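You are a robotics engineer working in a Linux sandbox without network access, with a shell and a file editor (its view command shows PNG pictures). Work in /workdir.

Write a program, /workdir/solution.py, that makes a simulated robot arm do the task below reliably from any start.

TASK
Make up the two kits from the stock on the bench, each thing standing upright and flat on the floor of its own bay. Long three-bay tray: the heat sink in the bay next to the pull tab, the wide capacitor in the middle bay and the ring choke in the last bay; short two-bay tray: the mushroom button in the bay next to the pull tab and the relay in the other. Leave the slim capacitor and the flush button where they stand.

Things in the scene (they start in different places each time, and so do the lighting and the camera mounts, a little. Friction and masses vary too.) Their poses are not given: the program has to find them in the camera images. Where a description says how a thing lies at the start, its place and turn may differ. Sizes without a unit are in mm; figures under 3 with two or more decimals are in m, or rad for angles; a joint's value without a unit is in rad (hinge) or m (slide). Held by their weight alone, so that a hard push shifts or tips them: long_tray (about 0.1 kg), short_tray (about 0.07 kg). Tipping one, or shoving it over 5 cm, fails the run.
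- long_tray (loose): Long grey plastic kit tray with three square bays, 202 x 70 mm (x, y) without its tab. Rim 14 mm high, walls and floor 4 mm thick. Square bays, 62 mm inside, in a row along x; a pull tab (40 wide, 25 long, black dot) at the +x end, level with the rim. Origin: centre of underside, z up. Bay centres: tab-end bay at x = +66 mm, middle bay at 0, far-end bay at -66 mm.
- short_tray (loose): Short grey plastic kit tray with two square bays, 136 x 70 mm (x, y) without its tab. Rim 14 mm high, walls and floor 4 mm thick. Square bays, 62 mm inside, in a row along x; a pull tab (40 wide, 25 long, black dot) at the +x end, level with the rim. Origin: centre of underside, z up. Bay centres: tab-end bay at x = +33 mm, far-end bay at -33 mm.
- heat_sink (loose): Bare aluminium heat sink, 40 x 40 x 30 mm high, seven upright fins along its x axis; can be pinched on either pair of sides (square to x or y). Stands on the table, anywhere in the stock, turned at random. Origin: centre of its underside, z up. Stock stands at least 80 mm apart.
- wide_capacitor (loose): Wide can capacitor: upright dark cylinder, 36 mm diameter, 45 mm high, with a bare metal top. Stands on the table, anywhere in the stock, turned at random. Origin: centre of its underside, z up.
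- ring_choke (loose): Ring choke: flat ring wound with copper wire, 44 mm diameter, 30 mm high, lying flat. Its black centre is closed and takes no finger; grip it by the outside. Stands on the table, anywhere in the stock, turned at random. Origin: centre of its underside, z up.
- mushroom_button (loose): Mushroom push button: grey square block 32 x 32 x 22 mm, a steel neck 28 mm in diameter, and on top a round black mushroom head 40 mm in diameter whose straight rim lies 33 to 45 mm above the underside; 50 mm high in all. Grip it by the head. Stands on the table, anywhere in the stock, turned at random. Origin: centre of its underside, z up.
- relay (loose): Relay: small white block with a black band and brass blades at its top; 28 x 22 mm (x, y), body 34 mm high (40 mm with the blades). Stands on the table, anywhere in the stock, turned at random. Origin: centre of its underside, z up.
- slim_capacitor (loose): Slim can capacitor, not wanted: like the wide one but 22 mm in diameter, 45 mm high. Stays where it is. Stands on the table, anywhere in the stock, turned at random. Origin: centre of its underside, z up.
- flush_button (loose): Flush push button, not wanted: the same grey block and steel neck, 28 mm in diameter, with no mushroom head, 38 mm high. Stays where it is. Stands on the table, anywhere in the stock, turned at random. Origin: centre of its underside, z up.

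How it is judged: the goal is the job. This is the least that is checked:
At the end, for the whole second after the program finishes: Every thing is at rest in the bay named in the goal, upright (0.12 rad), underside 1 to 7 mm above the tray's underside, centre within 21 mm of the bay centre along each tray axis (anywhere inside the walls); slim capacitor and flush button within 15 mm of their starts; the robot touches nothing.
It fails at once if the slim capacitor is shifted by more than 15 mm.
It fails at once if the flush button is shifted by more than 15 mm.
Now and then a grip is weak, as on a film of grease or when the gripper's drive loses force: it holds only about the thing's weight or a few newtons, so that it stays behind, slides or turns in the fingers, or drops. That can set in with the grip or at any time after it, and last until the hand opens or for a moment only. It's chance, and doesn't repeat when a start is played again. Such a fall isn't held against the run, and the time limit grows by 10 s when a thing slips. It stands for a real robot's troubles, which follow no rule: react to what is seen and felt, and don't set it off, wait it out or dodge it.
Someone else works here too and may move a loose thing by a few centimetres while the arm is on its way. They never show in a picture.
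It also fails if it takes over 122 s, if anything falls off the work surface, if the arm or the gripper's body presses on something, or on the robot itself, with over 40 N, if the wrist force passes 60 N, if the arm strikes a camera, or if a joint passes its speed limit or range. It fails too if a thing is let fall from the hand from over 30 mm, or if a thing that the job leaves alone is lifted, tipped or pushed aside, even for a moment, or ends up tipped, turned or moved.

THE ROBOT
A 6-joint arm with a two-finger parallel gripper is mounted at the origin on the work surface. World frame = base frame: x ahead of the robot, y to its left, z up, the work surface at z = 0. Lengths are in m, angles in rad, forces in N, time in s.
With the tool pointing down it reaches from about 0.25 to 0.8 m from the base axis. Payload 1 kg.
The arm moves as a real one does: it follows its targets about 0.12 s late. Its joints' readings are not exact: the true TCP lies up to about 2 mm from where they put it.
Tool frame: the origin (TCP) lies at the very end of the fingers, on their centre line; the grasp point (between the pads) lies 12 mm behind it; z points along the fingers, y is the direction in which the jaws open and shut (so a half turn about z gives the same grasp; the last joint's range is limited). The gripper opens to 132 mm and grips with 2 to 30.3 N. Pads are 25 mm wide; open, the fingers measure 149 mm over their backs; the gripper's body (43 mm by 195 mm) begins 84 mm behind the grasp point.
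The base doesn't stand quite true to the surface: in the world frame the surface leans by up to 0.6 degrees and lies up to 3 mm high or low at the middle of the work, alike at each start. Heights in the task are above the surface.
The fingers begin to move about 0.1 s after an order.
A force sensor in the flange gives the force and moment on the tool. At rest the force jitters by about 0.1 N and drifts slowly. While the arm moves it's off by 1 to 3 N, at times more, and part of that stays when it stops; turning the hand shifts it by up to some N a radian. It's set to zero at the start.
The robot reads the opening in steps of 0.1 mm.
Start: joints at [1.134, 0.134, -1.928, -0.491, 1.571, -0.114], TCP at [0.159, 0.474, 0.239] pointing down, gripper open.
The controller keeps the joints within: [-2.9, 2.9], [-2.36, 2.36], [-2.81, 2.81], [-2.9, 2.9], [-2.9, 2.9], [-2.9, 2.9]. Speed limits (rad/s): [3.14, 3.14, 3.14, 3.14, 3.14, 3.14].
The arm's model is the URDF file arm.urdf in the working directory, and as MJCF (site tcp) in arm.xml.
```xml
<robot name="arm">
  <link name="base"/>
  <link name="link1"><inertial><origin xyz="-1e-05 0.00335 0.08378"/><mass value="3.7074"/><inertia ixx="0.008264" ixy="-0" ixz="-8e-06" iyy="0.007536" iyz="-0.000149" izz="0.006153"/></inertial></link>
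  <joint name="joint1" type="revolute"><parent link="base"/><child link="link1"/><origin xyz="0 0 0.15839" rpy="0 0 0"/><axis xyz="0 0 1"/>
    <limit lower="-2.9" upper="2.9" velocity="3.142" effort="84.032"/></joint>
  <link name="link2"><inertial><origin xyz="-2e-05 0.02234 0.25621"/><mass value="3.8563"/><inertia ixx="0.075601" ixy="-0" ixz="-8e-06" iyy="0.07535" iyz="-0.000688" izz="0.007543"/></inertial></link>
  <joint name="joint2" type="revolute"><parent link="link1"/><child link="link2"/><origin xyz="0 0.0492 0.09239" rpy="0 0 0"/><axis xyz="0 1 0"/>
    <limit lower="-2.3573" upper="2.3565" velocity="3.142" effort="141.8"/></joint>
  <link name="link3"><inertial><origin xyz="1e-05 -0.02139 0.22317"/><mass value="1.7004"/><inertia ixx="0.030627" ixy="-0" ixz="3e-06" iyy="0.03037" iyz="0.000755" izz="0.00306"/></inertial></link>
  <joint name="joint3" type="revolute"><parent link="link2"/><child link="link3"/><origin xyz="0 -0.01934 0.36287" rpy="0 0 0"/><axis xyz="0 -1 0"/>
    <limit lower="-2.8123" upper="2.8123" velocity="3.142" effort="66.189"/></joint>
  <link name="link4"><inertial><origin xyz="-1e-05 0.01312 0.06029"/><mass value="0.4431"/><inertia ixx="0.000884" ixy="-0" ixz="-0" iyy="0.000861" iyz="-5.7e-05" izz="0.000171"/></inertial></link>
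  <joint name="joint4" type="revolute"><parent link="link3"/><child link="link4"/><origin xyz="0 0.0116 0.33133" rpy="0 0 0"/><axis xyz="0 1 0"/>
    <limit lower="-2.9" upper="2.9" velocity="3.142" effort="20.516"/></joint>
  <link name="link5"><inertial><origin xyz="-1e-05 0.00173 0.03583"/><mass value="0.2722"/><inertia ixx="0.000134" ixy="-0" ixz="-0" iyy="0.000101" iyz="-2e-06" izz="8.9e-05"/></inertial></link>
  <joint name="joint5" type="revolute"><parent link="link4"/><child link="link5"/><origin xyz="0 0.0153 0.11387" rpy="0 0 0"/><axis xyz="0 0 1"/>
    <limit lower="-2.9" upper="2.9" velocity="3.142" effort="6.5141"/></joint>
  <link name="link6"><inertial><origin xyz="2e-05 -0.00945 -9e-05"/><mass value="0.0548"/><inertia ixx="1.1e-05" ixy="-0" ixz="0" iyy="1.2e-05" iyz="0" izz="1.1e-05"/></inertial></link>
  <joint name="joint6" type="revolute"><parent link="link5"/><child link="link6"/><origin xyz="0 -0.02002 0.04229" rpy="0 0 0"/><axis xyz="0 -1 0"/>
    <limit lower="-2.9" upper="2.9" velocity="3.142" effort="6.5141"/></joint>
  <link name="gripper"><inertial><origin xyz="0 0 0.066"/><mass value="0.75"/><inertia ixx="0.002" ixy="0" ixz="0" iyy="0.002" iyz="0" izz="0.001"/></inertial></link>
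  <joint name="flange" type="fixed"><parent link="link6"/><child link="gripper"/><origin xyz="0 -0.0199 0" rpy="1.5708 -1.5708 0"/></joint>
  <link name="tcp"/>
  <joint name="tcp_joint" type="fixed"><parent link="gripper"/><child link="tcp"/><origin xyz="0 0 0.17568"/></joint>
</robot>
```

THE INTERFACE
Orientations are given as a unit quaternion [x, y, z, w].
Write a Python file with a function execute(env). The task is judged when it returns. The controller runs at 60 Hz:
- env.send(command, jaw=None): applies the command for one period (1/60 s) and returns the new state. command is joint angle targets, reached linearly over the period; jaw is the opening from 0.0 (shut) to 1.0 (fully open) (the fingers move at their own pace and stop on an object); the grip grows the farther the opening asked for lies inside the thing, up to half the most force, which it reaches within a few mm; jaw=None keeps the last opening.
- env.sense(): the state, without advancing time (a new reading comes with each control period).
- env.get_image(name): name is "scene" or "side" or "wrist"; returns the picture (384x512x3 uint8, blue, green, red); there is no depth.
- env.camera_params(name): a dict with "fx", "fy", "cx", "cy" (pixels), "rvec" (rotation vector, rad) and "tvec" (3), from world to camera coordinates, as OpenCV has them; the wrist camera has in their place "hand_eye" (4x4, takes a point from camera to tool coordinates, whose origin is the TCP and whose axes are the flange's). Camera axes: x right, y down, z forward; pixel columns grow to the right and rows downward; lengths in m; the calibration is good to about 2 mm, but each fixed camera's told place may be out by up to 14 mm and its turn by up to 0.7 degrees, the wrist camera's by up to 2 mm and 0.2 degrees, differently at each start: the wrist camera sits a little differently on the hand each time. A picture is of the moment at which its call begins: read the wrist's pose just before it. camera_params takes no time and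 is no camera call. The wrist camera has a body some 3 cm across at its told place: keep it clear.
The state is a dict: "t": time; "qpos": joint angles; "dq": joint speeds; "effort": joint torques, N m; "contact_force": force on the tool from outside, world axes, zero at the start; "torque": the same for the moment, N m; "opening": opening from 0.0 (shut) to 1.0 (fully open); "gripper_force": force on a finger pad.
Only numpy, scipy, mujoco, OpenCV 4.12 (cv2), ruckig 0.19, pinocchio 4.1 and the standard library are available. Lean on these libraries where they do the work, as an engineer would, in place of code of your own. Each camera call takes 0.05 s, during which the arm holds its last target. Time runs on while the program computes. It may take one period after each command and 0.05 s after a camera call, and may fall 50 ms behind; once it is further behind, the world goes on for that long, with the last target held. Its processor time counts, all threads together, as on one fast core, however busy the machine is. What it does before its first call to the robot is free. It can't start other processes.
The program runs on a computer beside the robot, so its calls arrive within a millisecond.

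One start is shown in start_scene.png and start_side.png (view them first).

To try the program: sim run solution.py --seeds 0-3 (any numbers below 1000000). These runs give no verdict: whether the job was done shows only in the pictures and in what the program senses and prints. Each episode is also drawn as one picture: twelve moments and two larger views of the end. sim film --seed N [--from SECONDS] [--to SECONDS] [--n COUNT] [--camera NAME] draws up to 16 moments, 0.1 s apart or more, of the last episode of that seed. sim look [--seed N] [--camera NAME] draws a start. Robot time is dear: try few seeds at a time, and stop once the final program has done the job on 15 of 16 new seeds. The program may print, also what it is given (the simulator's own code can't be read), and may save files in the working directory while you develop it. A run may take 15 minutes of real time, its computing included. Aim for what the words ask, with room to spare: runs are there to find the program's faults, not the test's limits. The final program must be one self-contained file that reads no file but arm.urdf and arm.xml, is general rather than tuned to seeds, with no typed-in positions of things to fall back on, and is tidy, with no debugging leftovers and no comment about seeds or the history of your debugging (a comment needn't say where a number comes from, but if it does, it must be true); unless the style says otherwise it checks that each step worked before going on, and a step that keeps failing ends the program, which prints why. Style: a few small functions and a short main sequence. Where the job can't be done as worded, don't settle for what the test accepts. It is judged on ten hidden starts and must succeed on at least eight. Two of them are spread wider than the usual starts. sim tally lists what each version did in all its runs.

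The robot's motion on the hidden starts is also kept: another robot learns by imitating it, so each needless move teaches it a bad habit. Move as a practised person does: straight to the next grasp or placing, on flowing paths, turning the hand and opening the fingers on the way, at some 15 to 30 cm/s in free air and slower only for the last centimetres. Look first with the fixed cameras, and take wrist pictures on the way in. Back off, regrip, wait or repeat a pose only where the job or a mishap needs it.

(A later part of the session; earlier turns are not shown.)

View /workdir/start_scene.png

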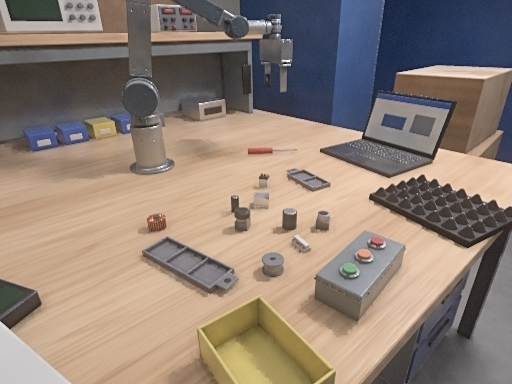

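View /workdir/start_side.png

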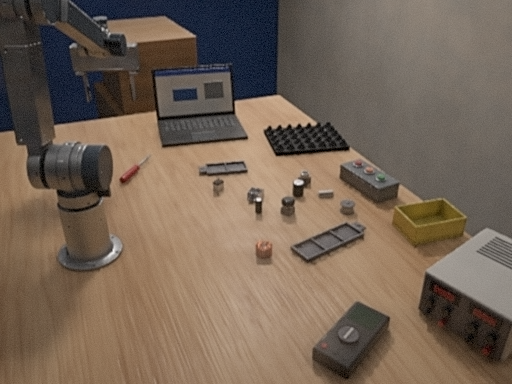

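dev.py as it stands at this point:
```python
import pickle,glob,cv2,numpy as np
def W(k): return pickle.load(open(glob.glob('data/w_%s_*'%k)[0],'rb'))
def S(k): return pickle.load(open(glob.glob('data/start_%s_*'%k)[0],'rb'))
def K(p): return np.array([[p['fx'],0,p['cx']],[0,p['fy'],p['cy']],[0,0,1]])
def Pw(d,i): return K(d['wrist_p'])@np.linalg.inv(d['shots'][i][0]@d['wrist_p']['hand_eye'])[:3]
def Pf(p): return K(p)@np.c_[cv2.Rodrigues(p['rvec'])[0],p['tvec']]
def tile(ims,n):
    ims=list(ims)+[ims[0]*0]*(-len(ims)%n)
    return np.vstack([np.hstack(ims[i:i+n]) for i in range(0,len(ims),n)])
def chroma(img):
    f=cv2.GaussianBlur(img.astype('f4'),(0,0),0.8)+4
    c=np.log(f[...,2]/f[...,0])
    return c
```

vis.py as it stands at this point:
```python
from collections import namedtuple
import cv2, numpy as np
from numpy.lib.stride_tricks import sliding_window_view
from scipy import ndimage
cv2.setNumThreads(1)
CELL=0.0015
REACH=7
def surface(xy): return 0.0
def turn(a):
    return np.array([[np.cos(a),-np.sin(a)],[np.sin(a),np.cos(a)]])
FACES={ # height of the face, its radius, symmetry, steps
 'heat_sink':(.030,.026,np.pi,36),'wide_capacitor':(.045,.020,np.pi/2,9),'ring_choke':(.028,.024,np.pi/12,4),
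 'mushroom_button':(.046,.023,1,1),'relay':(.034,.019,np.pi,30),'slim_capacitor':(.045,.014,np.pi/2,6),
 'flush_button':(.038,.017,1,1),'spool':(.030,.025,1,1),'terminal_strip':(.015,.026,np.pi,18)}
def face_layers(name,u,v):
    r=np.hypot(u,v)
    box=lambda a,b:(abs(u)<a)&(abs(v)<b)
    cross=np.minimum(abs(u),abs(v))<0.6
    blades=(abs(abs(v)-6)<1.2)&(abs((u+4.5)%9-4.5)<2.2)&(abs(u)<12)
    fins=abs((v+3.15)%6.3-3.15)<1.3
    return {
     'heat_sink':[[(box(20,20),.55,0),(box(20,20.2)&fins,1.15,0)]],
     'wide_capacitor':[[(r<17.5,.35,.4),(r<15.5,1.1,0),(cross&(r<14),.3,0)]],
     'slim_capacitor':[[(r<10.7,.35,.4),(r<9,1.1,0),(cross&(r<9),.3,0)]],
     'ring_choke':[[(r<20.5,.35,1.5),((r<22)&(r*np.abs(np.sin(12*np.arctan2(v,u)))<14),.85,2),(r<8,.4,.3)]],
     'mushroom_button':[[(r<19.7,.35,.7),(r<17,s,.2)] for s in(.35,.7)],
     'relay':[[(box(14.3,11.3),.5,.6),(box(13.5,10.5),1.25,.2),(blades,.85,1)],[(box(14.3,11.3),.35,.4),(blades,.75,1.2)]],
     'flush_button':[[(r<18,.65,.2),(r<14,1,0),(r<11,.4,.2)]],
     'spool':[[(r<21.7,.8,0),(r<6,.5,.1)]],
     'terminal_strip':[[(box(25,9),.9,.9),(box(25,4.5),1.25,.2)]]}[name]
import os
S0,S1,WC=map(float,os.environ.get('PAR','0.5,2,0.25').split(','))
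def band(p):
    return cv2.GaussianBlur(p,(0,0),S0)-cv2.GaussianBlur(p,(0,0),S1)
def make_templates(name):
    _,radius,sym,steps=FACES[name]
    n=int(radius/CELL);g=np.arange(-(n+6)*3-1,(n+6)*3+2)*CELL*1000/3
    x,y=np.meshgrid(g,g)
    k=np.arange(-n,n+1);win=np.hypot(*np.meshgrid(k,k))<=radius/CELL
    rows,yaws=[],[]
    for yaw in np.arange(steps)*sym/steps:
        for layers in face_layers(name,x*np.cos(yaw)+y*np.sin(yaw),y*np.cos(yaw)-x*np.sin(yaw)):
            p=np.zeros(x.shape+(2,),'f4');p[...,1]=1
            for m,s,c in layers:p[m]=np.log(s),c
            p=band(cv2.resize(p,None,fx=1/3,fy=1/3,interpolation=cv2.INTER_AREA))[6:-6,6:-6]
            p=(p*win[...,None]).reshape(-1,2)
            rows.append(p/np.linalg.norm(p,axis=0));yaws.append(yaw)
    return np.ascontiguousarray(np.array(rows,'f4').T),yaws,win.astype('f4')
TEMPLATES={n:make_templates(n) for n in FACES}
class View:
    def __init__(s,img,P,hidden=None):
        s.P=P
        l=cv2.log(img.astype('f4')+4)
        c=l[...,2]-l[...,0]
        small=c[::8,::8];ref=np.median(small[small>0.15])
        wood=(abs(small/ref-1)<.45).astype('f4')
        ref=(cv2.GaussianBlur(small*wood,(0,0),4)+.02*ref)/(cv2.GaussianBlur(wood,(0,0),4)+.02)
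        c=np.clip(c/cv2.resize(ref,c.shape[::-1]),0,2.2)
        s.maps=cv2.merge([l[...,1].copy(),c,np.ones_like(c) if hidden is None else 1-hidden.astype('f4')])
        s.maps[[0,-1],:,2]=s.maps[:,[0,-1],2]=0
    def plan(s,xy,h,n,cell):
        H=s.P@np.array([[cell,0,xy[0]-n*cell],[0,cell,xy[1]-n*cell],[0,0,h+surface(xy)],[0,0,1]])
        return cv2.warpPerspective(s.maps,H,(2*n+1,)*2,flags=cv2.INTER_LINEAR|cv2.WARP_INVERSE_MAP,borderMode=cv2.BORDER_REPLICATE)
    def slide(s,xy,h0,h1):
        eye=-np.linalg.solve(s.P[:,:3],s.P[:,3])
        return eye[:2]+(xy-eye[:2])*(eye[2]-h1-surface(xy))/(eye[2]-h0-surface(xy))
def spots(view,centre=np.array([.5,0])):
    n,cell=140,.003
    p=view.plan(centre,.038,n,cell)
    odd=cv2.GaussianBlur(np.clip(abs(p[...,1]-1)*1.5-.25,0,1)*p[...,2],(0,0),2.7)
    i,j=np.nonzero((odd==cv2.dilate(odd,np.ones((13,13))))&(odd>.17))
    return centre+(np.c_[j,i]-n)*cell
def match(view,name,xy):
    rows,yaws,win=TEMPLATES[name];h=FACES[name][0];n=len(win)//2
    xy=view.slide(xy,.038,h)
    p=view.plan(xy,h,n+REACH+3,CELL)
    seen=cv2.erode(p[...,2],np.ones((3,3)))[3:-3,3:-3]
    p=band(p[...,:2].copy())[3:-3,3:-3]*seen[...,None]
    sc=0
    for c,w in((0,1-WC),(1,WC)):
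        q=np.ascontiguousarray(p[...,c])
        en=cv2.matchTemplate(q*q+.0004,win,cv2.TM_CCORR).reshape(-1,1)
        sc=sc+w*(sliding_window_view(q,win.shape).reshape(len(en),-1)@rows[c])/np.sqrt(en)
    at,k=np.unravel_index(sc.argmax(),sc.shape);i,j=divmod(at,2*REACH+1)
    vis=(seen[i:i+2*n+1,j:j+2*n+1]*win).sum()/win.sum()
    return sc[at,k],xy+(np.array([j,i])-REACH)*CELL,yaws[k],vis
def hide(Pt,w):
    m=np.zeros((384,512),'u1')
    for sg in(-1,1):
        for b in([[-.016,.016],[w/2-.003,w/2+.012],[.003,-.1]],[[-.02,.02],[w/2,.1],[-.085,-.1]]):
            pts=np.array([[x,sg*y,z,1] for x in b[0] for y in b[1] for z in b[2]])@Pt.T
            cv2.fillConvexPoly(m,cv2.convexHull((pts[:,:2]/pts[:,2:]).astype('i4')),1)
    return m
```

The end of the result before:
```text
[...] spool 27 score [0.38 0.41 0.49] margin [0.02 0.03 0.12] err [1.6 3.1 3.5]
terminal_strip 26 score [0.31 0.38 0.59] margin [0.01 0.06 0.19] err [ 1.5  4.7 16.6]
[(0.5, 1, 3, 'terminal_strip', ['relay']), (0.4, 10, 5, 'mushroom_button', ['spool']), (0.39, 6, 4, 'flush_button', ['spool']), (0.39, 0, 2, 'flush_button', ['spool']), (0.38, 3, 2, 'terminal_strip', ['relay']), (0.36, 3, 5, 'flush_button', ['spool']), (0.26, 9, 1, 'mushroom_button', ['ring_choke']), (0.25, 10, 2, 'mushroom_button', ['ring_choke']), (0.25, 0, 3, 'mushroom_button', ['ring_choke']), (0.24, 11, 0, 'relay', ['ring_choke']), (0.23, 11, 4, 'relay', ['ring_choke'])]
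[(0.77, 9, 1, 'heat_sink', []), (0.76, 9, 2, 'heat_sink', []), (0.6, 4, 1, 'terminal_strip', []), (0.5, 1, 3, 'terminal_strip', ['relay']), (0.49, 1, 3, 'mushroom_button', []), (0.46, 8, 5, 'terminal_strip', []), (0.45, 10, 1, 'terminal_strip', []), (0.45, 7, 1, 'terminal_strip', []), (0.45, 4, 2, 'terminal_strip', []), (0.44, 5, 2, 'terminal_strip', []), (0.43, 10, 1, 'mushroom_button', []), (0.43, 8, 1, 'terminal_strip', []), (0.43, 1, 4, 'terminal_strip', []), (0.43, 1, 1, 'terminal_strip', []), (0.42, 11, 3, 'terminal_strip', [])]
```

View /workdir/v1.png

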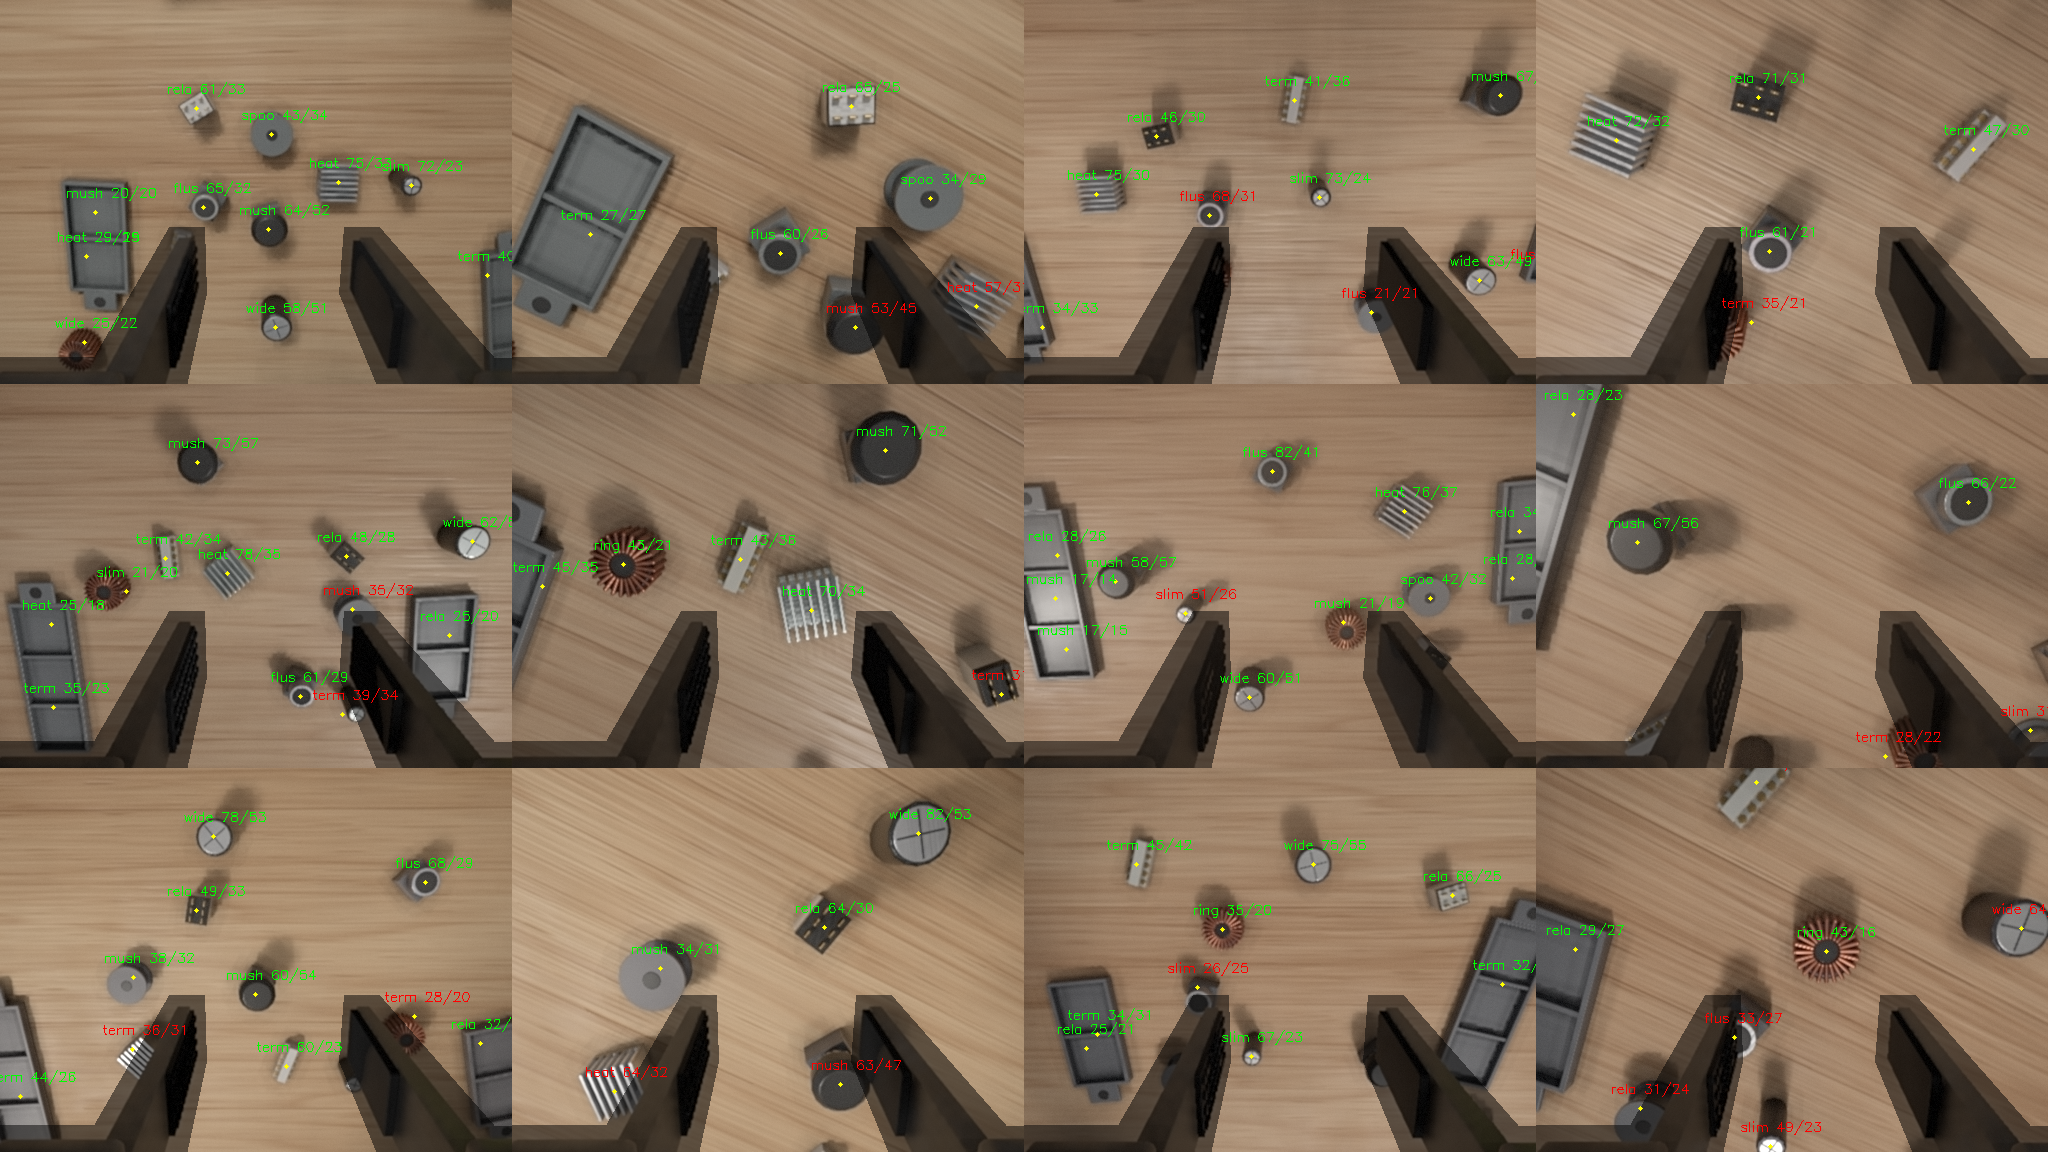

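```bash
cd /workdir; cat > gt.py <<'E'
import os;os.environ['OPENBLAS_NUM_THREADS']='1'
from dev import *
from vis import *
names=list(FACES);allr=pickle.load(open('res.pkl','rb'))
GT={};acc={n:[] for n in names+['relay2']}
for k,res in allr.items():
    d=W(k);GT[k]={}
    for b,n in enumerate(names):
        c=[r for r in res if r[1]==b and r[3][3]>.9]
        if not c:continue
        best=max(c,key=lambda r:r[2][b])
        if best[2][b]<(.33 if b in(2,7) else .48):print('miss',k,n);continue
        c=[r for r in c if np.linalg.norm(r[3][1]-best[3][1])<.008]
        GT[k][n]=(np.mean([r[3][1] for r in c],0),best[3][2])
        A=[];B=[]
        for r in c:
            P=Pw(d,r[0]);eye=-np.linalg.solve(P[:,:3],P[:,3]);u=np.r_[r[3][1],FACES[n][0]]-eye;u/=np.linalg.norm(u);Q=np.eye(3)-np.outer(u,u);A.append(Q);B.append(Q@eye)
            R=turn(r[3][2])*.00025;o=r[3][1]-R@[120,120]
            H=P@np.array([[*R[0],o[0]],[*R[1],o[1]],[0,0,FACES[n][0]],[0,0,1]])
            im=cv2.warpPerspective(d['shots'][r[0]][2],H,(240,240),flags=cv2.INTER_CUBIC|cv2.WARP_INVERSE_MAP)
            acc[n if n!='relay' or im[115:125,100:140].mean()>105 else 'relay2'].append(im)
        if len(c)>=3 and b!=0:
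            x=np.linalg.lstsq(np.vstack(A),np.hstack(B),rcond=None)[0];print(k,n,len(c),x[:2].round(2),round((x[2]-FACES[n][0])*1000,1))
pickle.dump(GT,open('gt.pkl','wb'))
o=[]
for n,a in acc.items():
    im=cv2.resize(np.mean(a,0).astype('u1'),None,fx=1.5,fy=1.5)
    for t in range(0,360,30): im[-10:,t]=0;im[t,:10]=0
    o.append(im)
cv2.imwrite('v0.png',tile(o,5))
E
PAR=0.5,3,0.25 python3 ev.py >/dev/null; python3 gt.py | sort -k2,2
```

View /workdir/v0.png

```text
miss 0 terminal_strip
miss 1 relay
miss 11 heat_sink
miss 2 terminal_strip
miss 9 relay
miss 9 ring_choke
0 flush_button 4 [ 0.6  -0.14] -0.1
1 flush_button 6 [0.48 0.01] 1.1
3 flush_button 3 [ 0.64 -0.15] -0.8
4 flush_button 3 [ 0.45 -0.12] -0.8
5 flush_button 3 [0.65 0.12] -0.8
6 flush_button 3 [0.57 0.06] 0.5
9 flush_button 4 [0.69 0.02] 0.5
0 mushroom_button 5 [ 0.45 -0.02] -1.6
1 mushroom_button 3 [ 0.58 -0.23] 0.1
10 mushroom_button 5 [0.55 0.01] -3.4
2 mushroom_button 4 [0.67 0.05] -2.4
4 mushroom_button 3 [0.59 0.1 ] -6.7
6 mushroom_button 5 [ 0.55 -0.01] -1.1
8 mushroom_button 3 [0.7  0.07] -1.6
9 mushroom_button 3 [0.58 0.18] -2.9
0 relay 6 [0.45 0.06] -0.7
10 relay 4 [0.64 0.07] -2.8
2 relay 4 [ 0.56 -0.08] 3.0
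4 relay 3 [ 0.6  -0.04] -3.3
5 relay 3 [0.67 0.  ] 4.8
6 relay 4 [0.67 0.07] -0.0
7 relay 3 [0.64 0.13] 0.7
8 relay 5 [ 0.61 -0.09] -1.0
2 ring_choke 3 [0.6 0.1] 1.0
4 ring_choke 3 [0.65 0.15] -3.9
0 slim_capacitor 5 [0.55 0.11] -1.4
1 slim_capacitor 5 [ 0.44 -0.07] -0.3
10 slim_capacitor 3 [ 0.44 -0.1 ] -2.3
3 slim_capacitor 3 [0.67 0.14] -2.3
4 slim_capacitor 4 [ 0.59 -0.14] -3.4
6 slim_capacitor 4 [ 0.59 -0.15] 1.6
7 slim_capacitor 4 [ 0.58 -0.03] 1.2
1 spool 3 [0.58 0.17] -2.1
3 spool 4 [0.65 0.01] -2.9
4 spool 3 [ 0.68 -0.05] -2.5
5 spool 3 [0.55 0.17] -1.3
6 spool 3 [ 0.64 -0.01] -0.8
9 spool 4 [ 0.56 -0.15] 3.3
1 terminal_strip 4 [0.48 0.13] 1.7
3 terminal_strip 3 [0.58 0.04] 2.3
7 terminal_strip 4 [ 0.68 -0.01] 4.3
8 terminal_strip 4 [0.6  0.11] 1.6
1 wide_capacitor 4 [ 0.61 -0.03] -2.0
11 wide_capacitor 3 [ 0.68 -0.02] 1.7
5 wide_capacitor 4 [ 0.61 -0.1 ] 0.7
```

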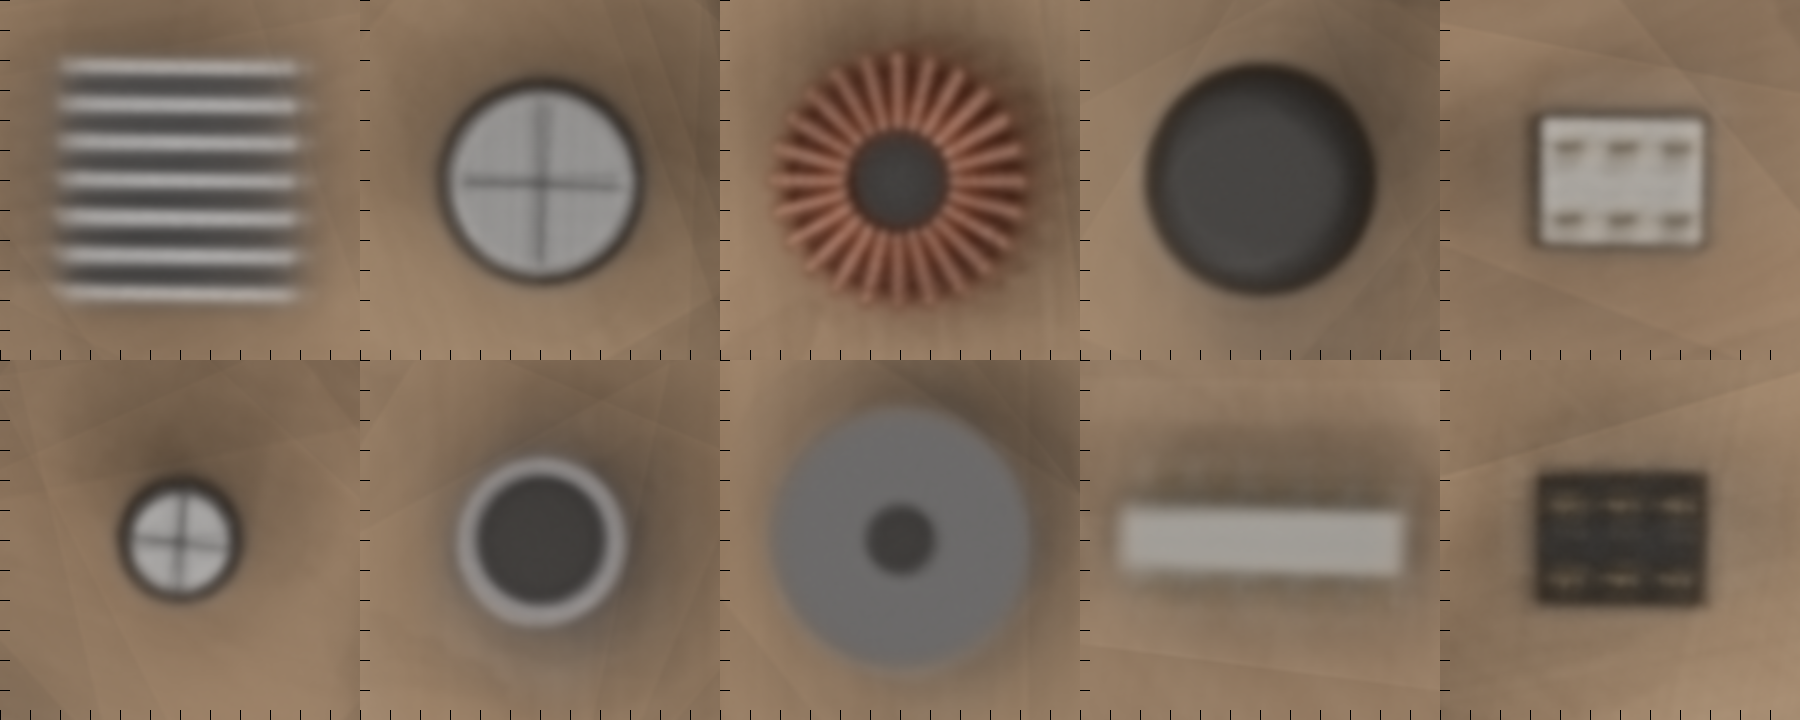

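```bash
cd /workdir; python3 - <<'E'
s=open('vis.py').read()
a=s.index('FACES={');b=s.index('class View')
s=s[:a]+'''import os
S0,S1,WC,WI,EPS=map(float,os.environ.get('PAR','0.5,3,0.3,0.35,0.003').split(','))
FACES={ # height of the face, its radius, symmetry, steps, core
 'heat_sink':(.030,.027,np.pi,45,.018),'wide_capacitor':(.045,.020,np.pi/2,12,.0125),'ring_choke':(.029,.023,np.pi/12,4,.014),
 'mushroom_button':(.047,.022,1,1,.0125),'relay':(.034,.018,np.pi,36,.0125),'slim_capacitor':(.045,.013,np.pi/2,6,.010),
 'flush_button':(.038,.015,1,1,.014),'spool':(.030,.024,1,1,.0125),'terminal_strip':(.017,.026,np.pi,24,.009)}
def face_layers(name,u,v):
    r=np.hypot(u,v)
    box=lambda a,b:(abs(u)<a)&(abs(v)<b)
    cross=np.minimum(abs(u),abs(v))<0.6
    blades=(abs(abs(v)-6)<1.2)&(abs((u+4.5)%9-4.5)<2.2)&(abs(u)<12)
    fins=abs((v+3.15)%6.3-3.15)<1.3
    wires=np.cos(24*np.arctan2(v,u))>0
    return {
     'heat_sink':[[(box(20,20),.5,0),(box(20,20.2)&fins,1.25,0)]],
     'wide_capacitor':[[(r<17.5,.35,.4),(r<15.5,1.15,0),(cross&(r<14),.55,0)]],
     'slim_capacitor':[[(r<10.7,.35,.4),(r<8.7,1.15,0),(cross&(r<8),.55,0)]],
     'ring_choke':[[(r<21,.4,2),((r<21.5)&wires,.85,2),(r<8.5,.45,.1)]],
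     'mushroom_button':[[(r<19.5,.3,.7),(r<16.5,s,.15)] for s in(.35,.55,.9)],
     'relay':[[(box(14.6,11.6),.5,.6),(box(13.7,10.7),1.3,.2),(blades,.95,.8)],[(box(14.3,11.3),.35,.3),(blades,.55,1)]],
     'flush_button':[[(r<18,.7,.2),(r<14,1.1,0),(r<11,.45,.1)]],
     'spool':[[(r<21.7,.85,0),(r<6,.5,.1)]],
     'terminal_strip':[[(box(24,9),.8,.9),(box(24,5.3),1.25,.2)]]}[name]
def band(p):
    return cv2.GaussianBlur(p,(0,0),S0)-cv2.GaussianBlur(p,(0,0),S1)
def make_templates(name):
    _,radius,sym,steps,core=FACES[name]
    n=int(radius/CELL);g=np.arange(-(n+6)*3-1,(n+6)*3+2)*CELL*1000/3
    x,y=np.meshgrid(g,g)
    k=np.arange(-n,n+1);r=np.hypot(*np.meshgrid(k,k))*CELL;win=r<=radius;core=r<=core
    rows,yaws,cores=[],[],[]
    for yaw in np.arange(steps)*sym/steps:
        for layers in face_layers(name,x*np.cos(yaw)+y*np.sin(yaw),y*np.cos(yaw)-x*np.sin(yaw)):
            p=np.zeros(x.shape+(2,),'f4');p[...,1]=1
            for m,s,c in layers:p[m]=np.log(s),c
            p=cv2.resize(p,None,fx=1/3,fy=1/3,interpolation=cv2.INTER_AREA)
            cores.append(cv2.GaussianBlur(p,(0,0),.6)[6:-6,6:-6,0][core])
            p=(band(p)[6:-6,6:-6]*win[...,None]).reshape(-1,2)
            rows.append(p/np.linalg.norm(p,axis=0));yaws.append(yaw)
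    return np.ascontiguousarray(np.array(rows,'f4').T),yaws,win.astype('f4'),core,cores
TEMPLATES={n:make_templates(n) for n in FACES}
'''+s[b:]
s=s.replace("rows,yaws,win=TEMPLATES[name]","rows,yaws,win,core,cores=TEMPLATES[name]")
s=s.replace("    p=band(p[...,:2]","    raw=cv2.GaussianBlur(p[...,0],(0,0),.45)[3:-3,3:-3];cop=p[3:-3,3:-3,1]>1.3\n    p=band(p[...,:2]")
s=s.replace("    return sc[at,k],","""    a=raw[i:i+2*n+1,j:j+2*n+1][core];b=cores[k];a=a-a.mean();b=b-b.mean()
    inner=(2*np.mean(a*b)+EPS)/(a.var()+b.var()+EPS)
    if name=='ring_choke': inner=cop[i:i+2*n+1,j:j+2*n+1][win>0].mean()*1.3
    return (1-WI)*sc[at,k]+WI*inner,""")
s=s.replace("((0,1-WC),(1,WC))","(((0,1-WC),(1,WC)) if name!='ring_choke' else((0,.3),(1,.7)))")
open('vis.py','w').write(s)
E
for p in 0.5,3,0.3,0.35,0.003 0.6,4,0.35,0.35,0.003; do PAR=$p python3 ev.py | tail -n +6; done;  python3 ev.py >/dev/null
```

View /workdir/v1.png

```text
6 0.0050752720000000195 0.05974749300000015
heat_sink 38 score [0.66 0.71 0.79] margin [0.3  0.32 0.45] err [ 3.   5.8 14.1]
wide_capacitor 23 score [0.64 0.65 0.78] margin [0.13 0.16 0.27] err [1.4 3.7 4. ]
ring_choke 26 score [0.4  0.42 0.55] margin [0.11 0.15 0.29] err [ 2.2 13.7 17.5]
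mushroom_button 39 score [0.49 0.52 0.68] margin [0.04 0.07 0.18] err [1.3 4.1 5.6]
relay 36 score [0.39 0.46 0.67] margin [0.03 0.08 0.27] err [1.6 3.9 5.9]
slim_capacitor 35 score [0.69 0.73 0.8 ] margin [0.38 0.45 0.51] err [1.3 3.5 4.1]
flush_button 35 score [0.36 0.82 0.88] margin [0.01 0.48 0.56] err [1.5 3.2 4.7]
spool 35 score [0.44 0.52 0.73] margin [0.03 0.14 0.34] err [1.9 3.4 6.8]
terminal_strip 27 score [0.35 0.42 0.72] margin [0.04 0.09 0.28] err [ 0.6  5.  12.2]
[(0.42, 4, 4, 'wide_capacitor', ['mushroom_button']), (0.41, 6, 3, 'slim_capacitor', ['relay']), (0.4, 5, 3, 'terminal_strip', ['relay']), (0.4, 0, 6, 'relay', ['spool']), (0.34, 7, 3, 'relay', ['spool']), (0.32, 10, 4, 'slim_capacitor', ['relay'])]
[(0.83, 9, 1, 'heat_sink', []), (0.82, 9, 2, 'heat_sink', []), (0.49, 4, 2, 'terminal_strip', []), (0.48, 9, 5, 'terminal_strip', []), (0.48, 9, 0, 'mushroom_button', []), (0.48, 8, 4, 'flush_button', []), (0.47, 11, 4, 'terminal_strip', []), (0.47, 9, 2, 'mushroom_button', []), (0.46, 5, 2, 'terminal_strip', []), (0.46, 1, 4, 'mushroom_button', []), (0.45, 6, 0, 'terminal_strip', []), (0.44, 11, 1, 'terminal_strip', []), (0.44, 2, 4, 'relay', []), (0.44, 1, 1, 'terminal_strip', []), (0.44, 0, 3, 'mushroom_button', [])]
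6 0.004548481999999909 0.06157827399999993
heat_sink 38 score [0.65 0.69 0.77] margin [0.26 0.27 0.41] err [ 2.3  6.  14.1]
wide_capacitor 24 score [0.55 0.68 0.8 ] margin [0.   0.13 0.22] err [1.7 3.8 6.8]
ring_choke 25 score [0.45 0.5  0.65] margin [0.14 0.18 0.37] err [ 1.5 11.  17.5]
mushroom_button 39 score [0.53 0.55 0.71] margin [0.03 0.06 0.18] err [1.3 4.1 4.8]
relay 37 score [0.36 0.49 0.7 ] margin [0.01 0.09 0.27] err [1.8 3.9 5.9]
slim_capacitor 35 score [0.7  0.75 0.8 ] margin [0.33 0.38 0.46] err [1.2 3.  3.9]
flush_button 35 score [0.47 0.85 0.88] margin [0.   0.46 0.54] err [1.5 3.  4.7]
spool 35 score [0.49 0.57 0.77] margin [0.02 0.15 0.31] err [1.8 3.3 4.9]
terminal_strip 27 score [0.34 0.42 0.74] margin [0.03 0.08 0.28] err [ 0.5  4.4 12.2]
[(0.46, 4, 4, 'relay', ['mushroom_button']), (0.43, 2, 3, 'relay', ['mushroom_button']), (0.4, 5, 3, 'terminal_strip', ['relay']), (0.38, 7, 3, 'relay', ['spool']), (0.36, 10, 4, 'terminal_strip', ['relay'])]
[(0.83, 9, 1, 'heat_sink', []), (0.8, 9, 2, 'heat_sink', []), (0.52, 9, 5, 'terminal_strip', []), (0.52, 9, 1, 'ring_choke', []), (0.51, 9, 0, 'mushroom_button', []), (0.5, 9, 2, 'mushroom_button', []), (0.48, 8, 4, 'flush_button', []), (0.48, 4, 2, 'terminal_strip', []), (0.48, 1, 4, 'mushroom_button', []), (0.47, 2, 4, 'relay', []), (0.46, 9, 0, 'mushroom_button', []), (0.46, 4, 4, 'relay', ['mushroom_button']), (0.45, 6, 0, 'terminal_strip', []), (0.45, 5, 2, 'terminal_strip', []), (0.45, 1, 3, 'terminal_strip', [])]
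```

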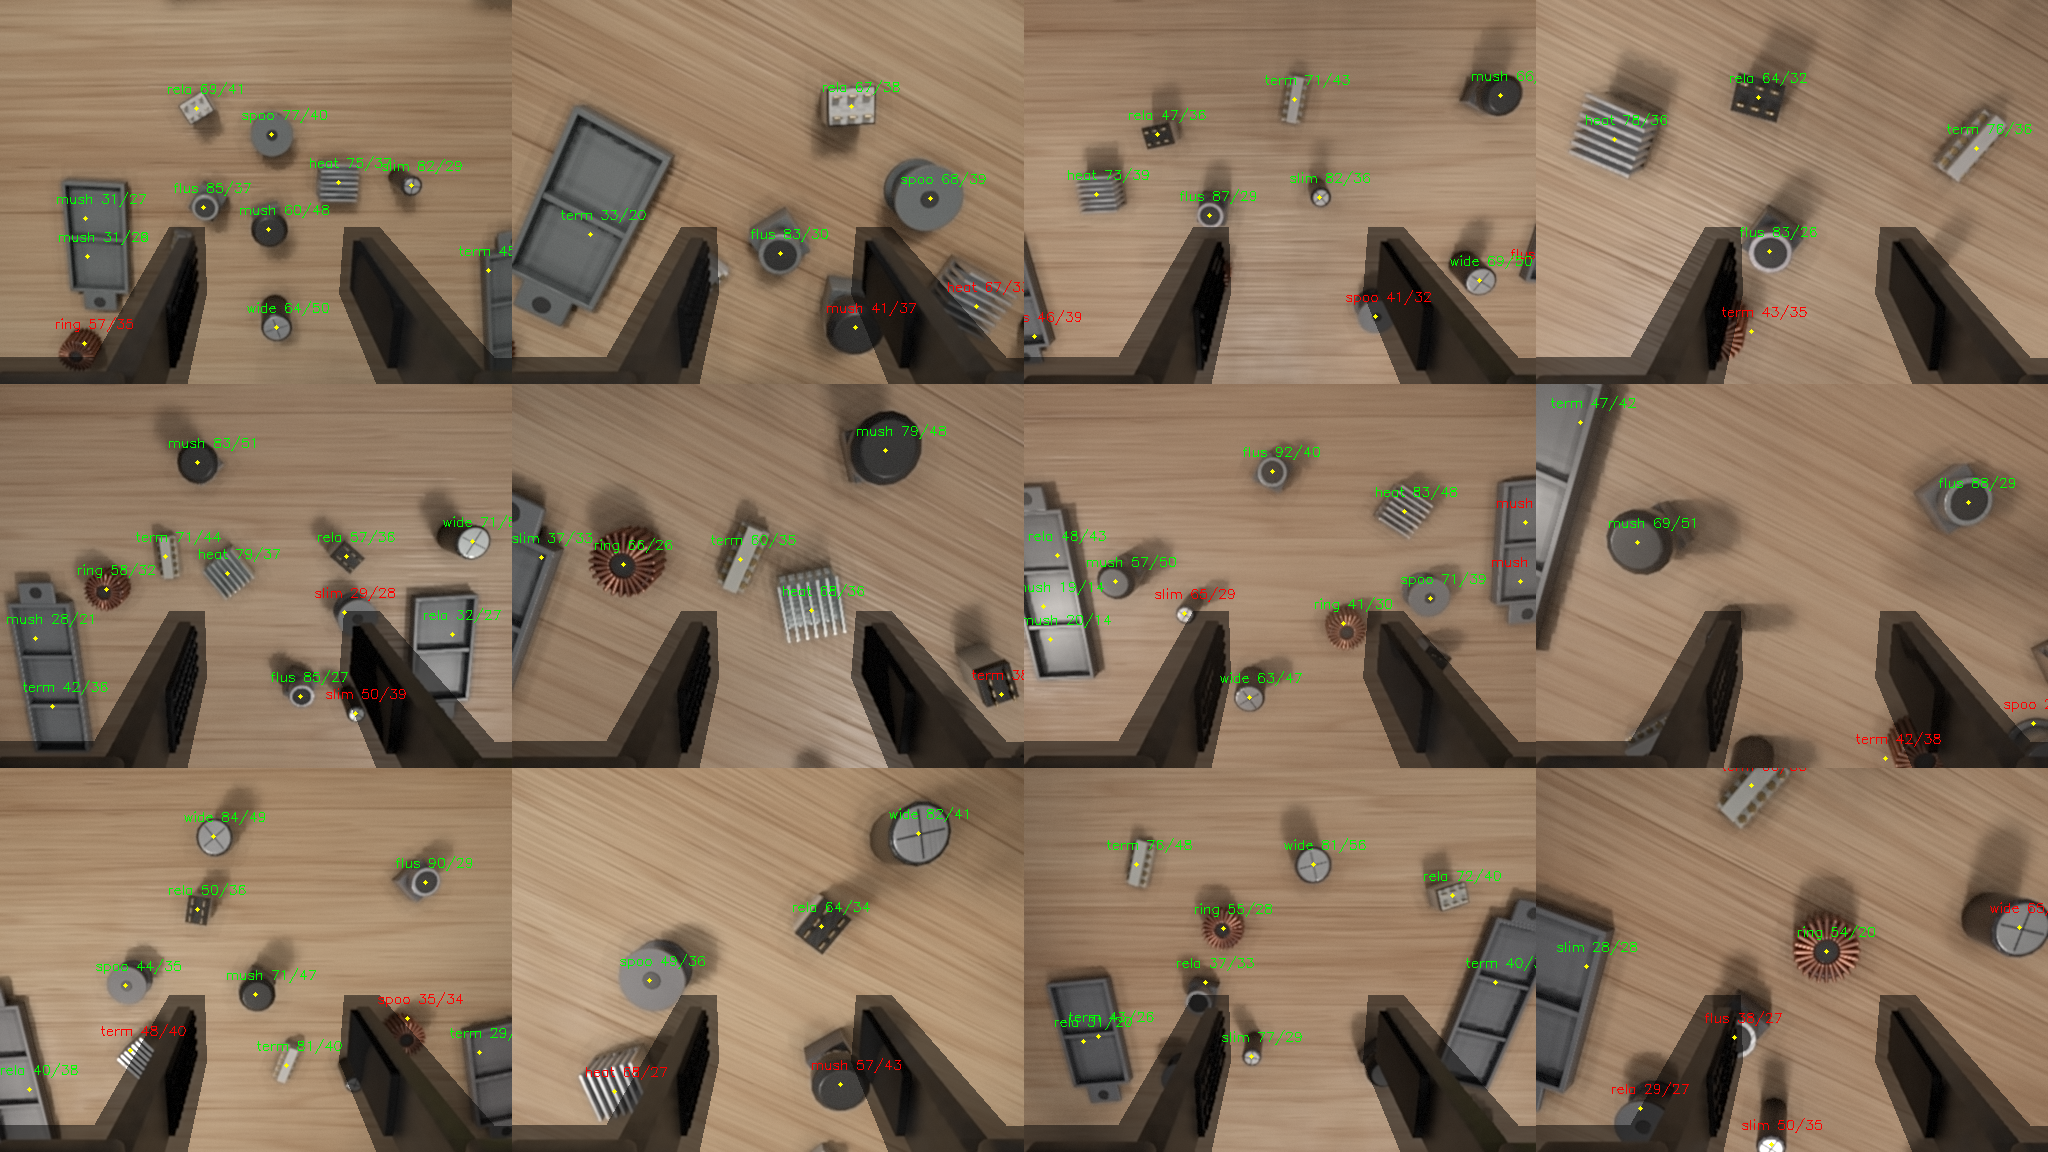

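```bash
cd /workdir; sed -i "s/'0.5,3,0.3,0.35,0.003'/'0.55,3.5,0.33,0.35,0.003'/" vis.py; python3 - <<'E'
s=open('ev.py').read()
s=s.replace("            res.append","            for _ in range(2): m[b]=match(v,names[b],v.slide(m[b][1],FACES[names[b]][0],.038))\n            sc[b]=m[b][0]\n            res.append")
open('ev.py','w').write(s)
E
python3 ev.py | tail -n +7; python3 - <<'E'
from dev import *
allr=pickle.load(open('res.pkl','rb'))
for k in allr:
  print(k,[(r[0],(r[3][1]*1000).round().astype(int).tolist(),int(np.degrees(r[3][2]))) for r in allr[k] if r[1]==0 and r[3][3]>.9])
cv2.imwrite('v0.png',tile([s[2] for s in W(9)['shots']],3))
E
```

View /workdir/v0.png

```text
heat_sink 38 score [0.66 0.71 0.78] margin [0.28 0.3  0.43] err [ 2.2  5.8 14.1]
wide_capacitor 23 score [0.66 0.67 0.8 ] margin [0.12 0.15 0.25] err [1.4 3.7 4. ]
ring_choke 25 score [0.56 0.57 0.62] margin [0.26 0.28 0.35] err [1.5 4.3 8.3]
mushroom_button 39 score [0.51 0.53 0.7 ] margin [0.03 0.06 0.18] err [1.3 4.1 4.8]
relay 37 score [0.41 0.47 0.68] margin [0.03 0.09 0.27] err [1.8 3.9 5.9]
slim_capacitor 35 score [0.7  0.75 0.8 ] margin [0.36 0.42 0.48] err [1.2 3.2 5.2]
flush_button 35 score [0.37 0.84 0.87] margin [0.02 0.47 0.55] err [1.5 3.  4.7]
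spool 35 score [0.46 0.55 0.75] margin [0.02 0.15 0.33] err [1.9 3.4 6.8]
terminal_strip 27 score [0.32 0.42 0.73] margin [0.04 0.08 0.28] err [ 0.5  5.  13.7]
[(0.51, 11, 4, 'mushroom_button', ['wide_capacitor']), (0.49, 9, 5, 'terminal_strip', ['relay']), (0.43, 6, 3, 'slim_capacitor', ['relay']), (0.41, 4, 4, 'wide_capacitor', ['mushroom_button']), (0.4, 5, 3, 'terminal_strip', ['relay']), (0.36, 10, 4, 'terminal_strip', ['relay']), (0.36, 7, 3, 'relay', ['spool'])]
[(0.83, 9, 1, 'heat_sink', []), (0.81, 9, 2, 'heat_sink', []), (0.54, 9, 0, 'ring_choke', []), (0.51, 11, 4, 'mushroom_button', ['wide_capacitor']), (0.5, 1, 3, 'terminal_strip', []), (0.49, 9, 5, 'terminal_strip', ['relay']), (0.49, 9, 0, 'mushroom_button', []), (0.49, 9, 0, 'mushroom_button', []), (0.49, 4, 2, 'terminal_strip', []), (0.48, 8, 4, 'flush_button', []), (0.46, 3, 5, 'relay', []), (0.45, 11, 3, 'relay', []), (0.45, 6, 2, 'flush_button', []), (0.45, 5, 2, 'terminal_strip', []), (0.45, 3, 2, 'relay', [])]
0 [(2, [599, -15], 104), (3, [599, -19], 100), (4, [597, -14], 104), (5, [598, -17], 100), (6, [600, -16], 104)]
1 [(0, [556, 94], 20), (1, [554, 93], 20), (2, [554, 93], 20), (3, [550, 92], 20), (6, [553, 93], 20)]
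2 [(1, [635, -57], 168), (2, [633, -56], 168), (3, [632, -55], 168), (4, [635, -56], 168), (5, [634, -55], 168)]
3 [(0, [542, -22], 124), (1, [540, -28], 124), (2, [535, -25], 128), (3, [537, -26], 128), (4, [539, -25], 128)]
4 [(0, [643, 39], 116), (1, [640, 38], 116), (4, [638, 38], 116), (5, [640, 42], 116)]
5 [(0, [575, 370], 172), (3, [503, -138], 124), (4, [503, -136], 128)]
6 [(1, [594, -80], 88), (1, [507, 197], 0), (2, [590, -79], 91), (3, [593, -85], 88), (4, [595, -80], 88)]
7 [(0, [582, 208], 91), (1, [579, 205], 91), (5, [581, 205], 91)]
8 [(0, [588, 39], 40), (1, [585, 38], 40), (5, [594, 52], 40)]
9 [(1, [652, -120], 59), (2, [647, -121], 59), (3, [629, -131], 59)]
10 [(0, [465, 142], 44)]
11 []
```

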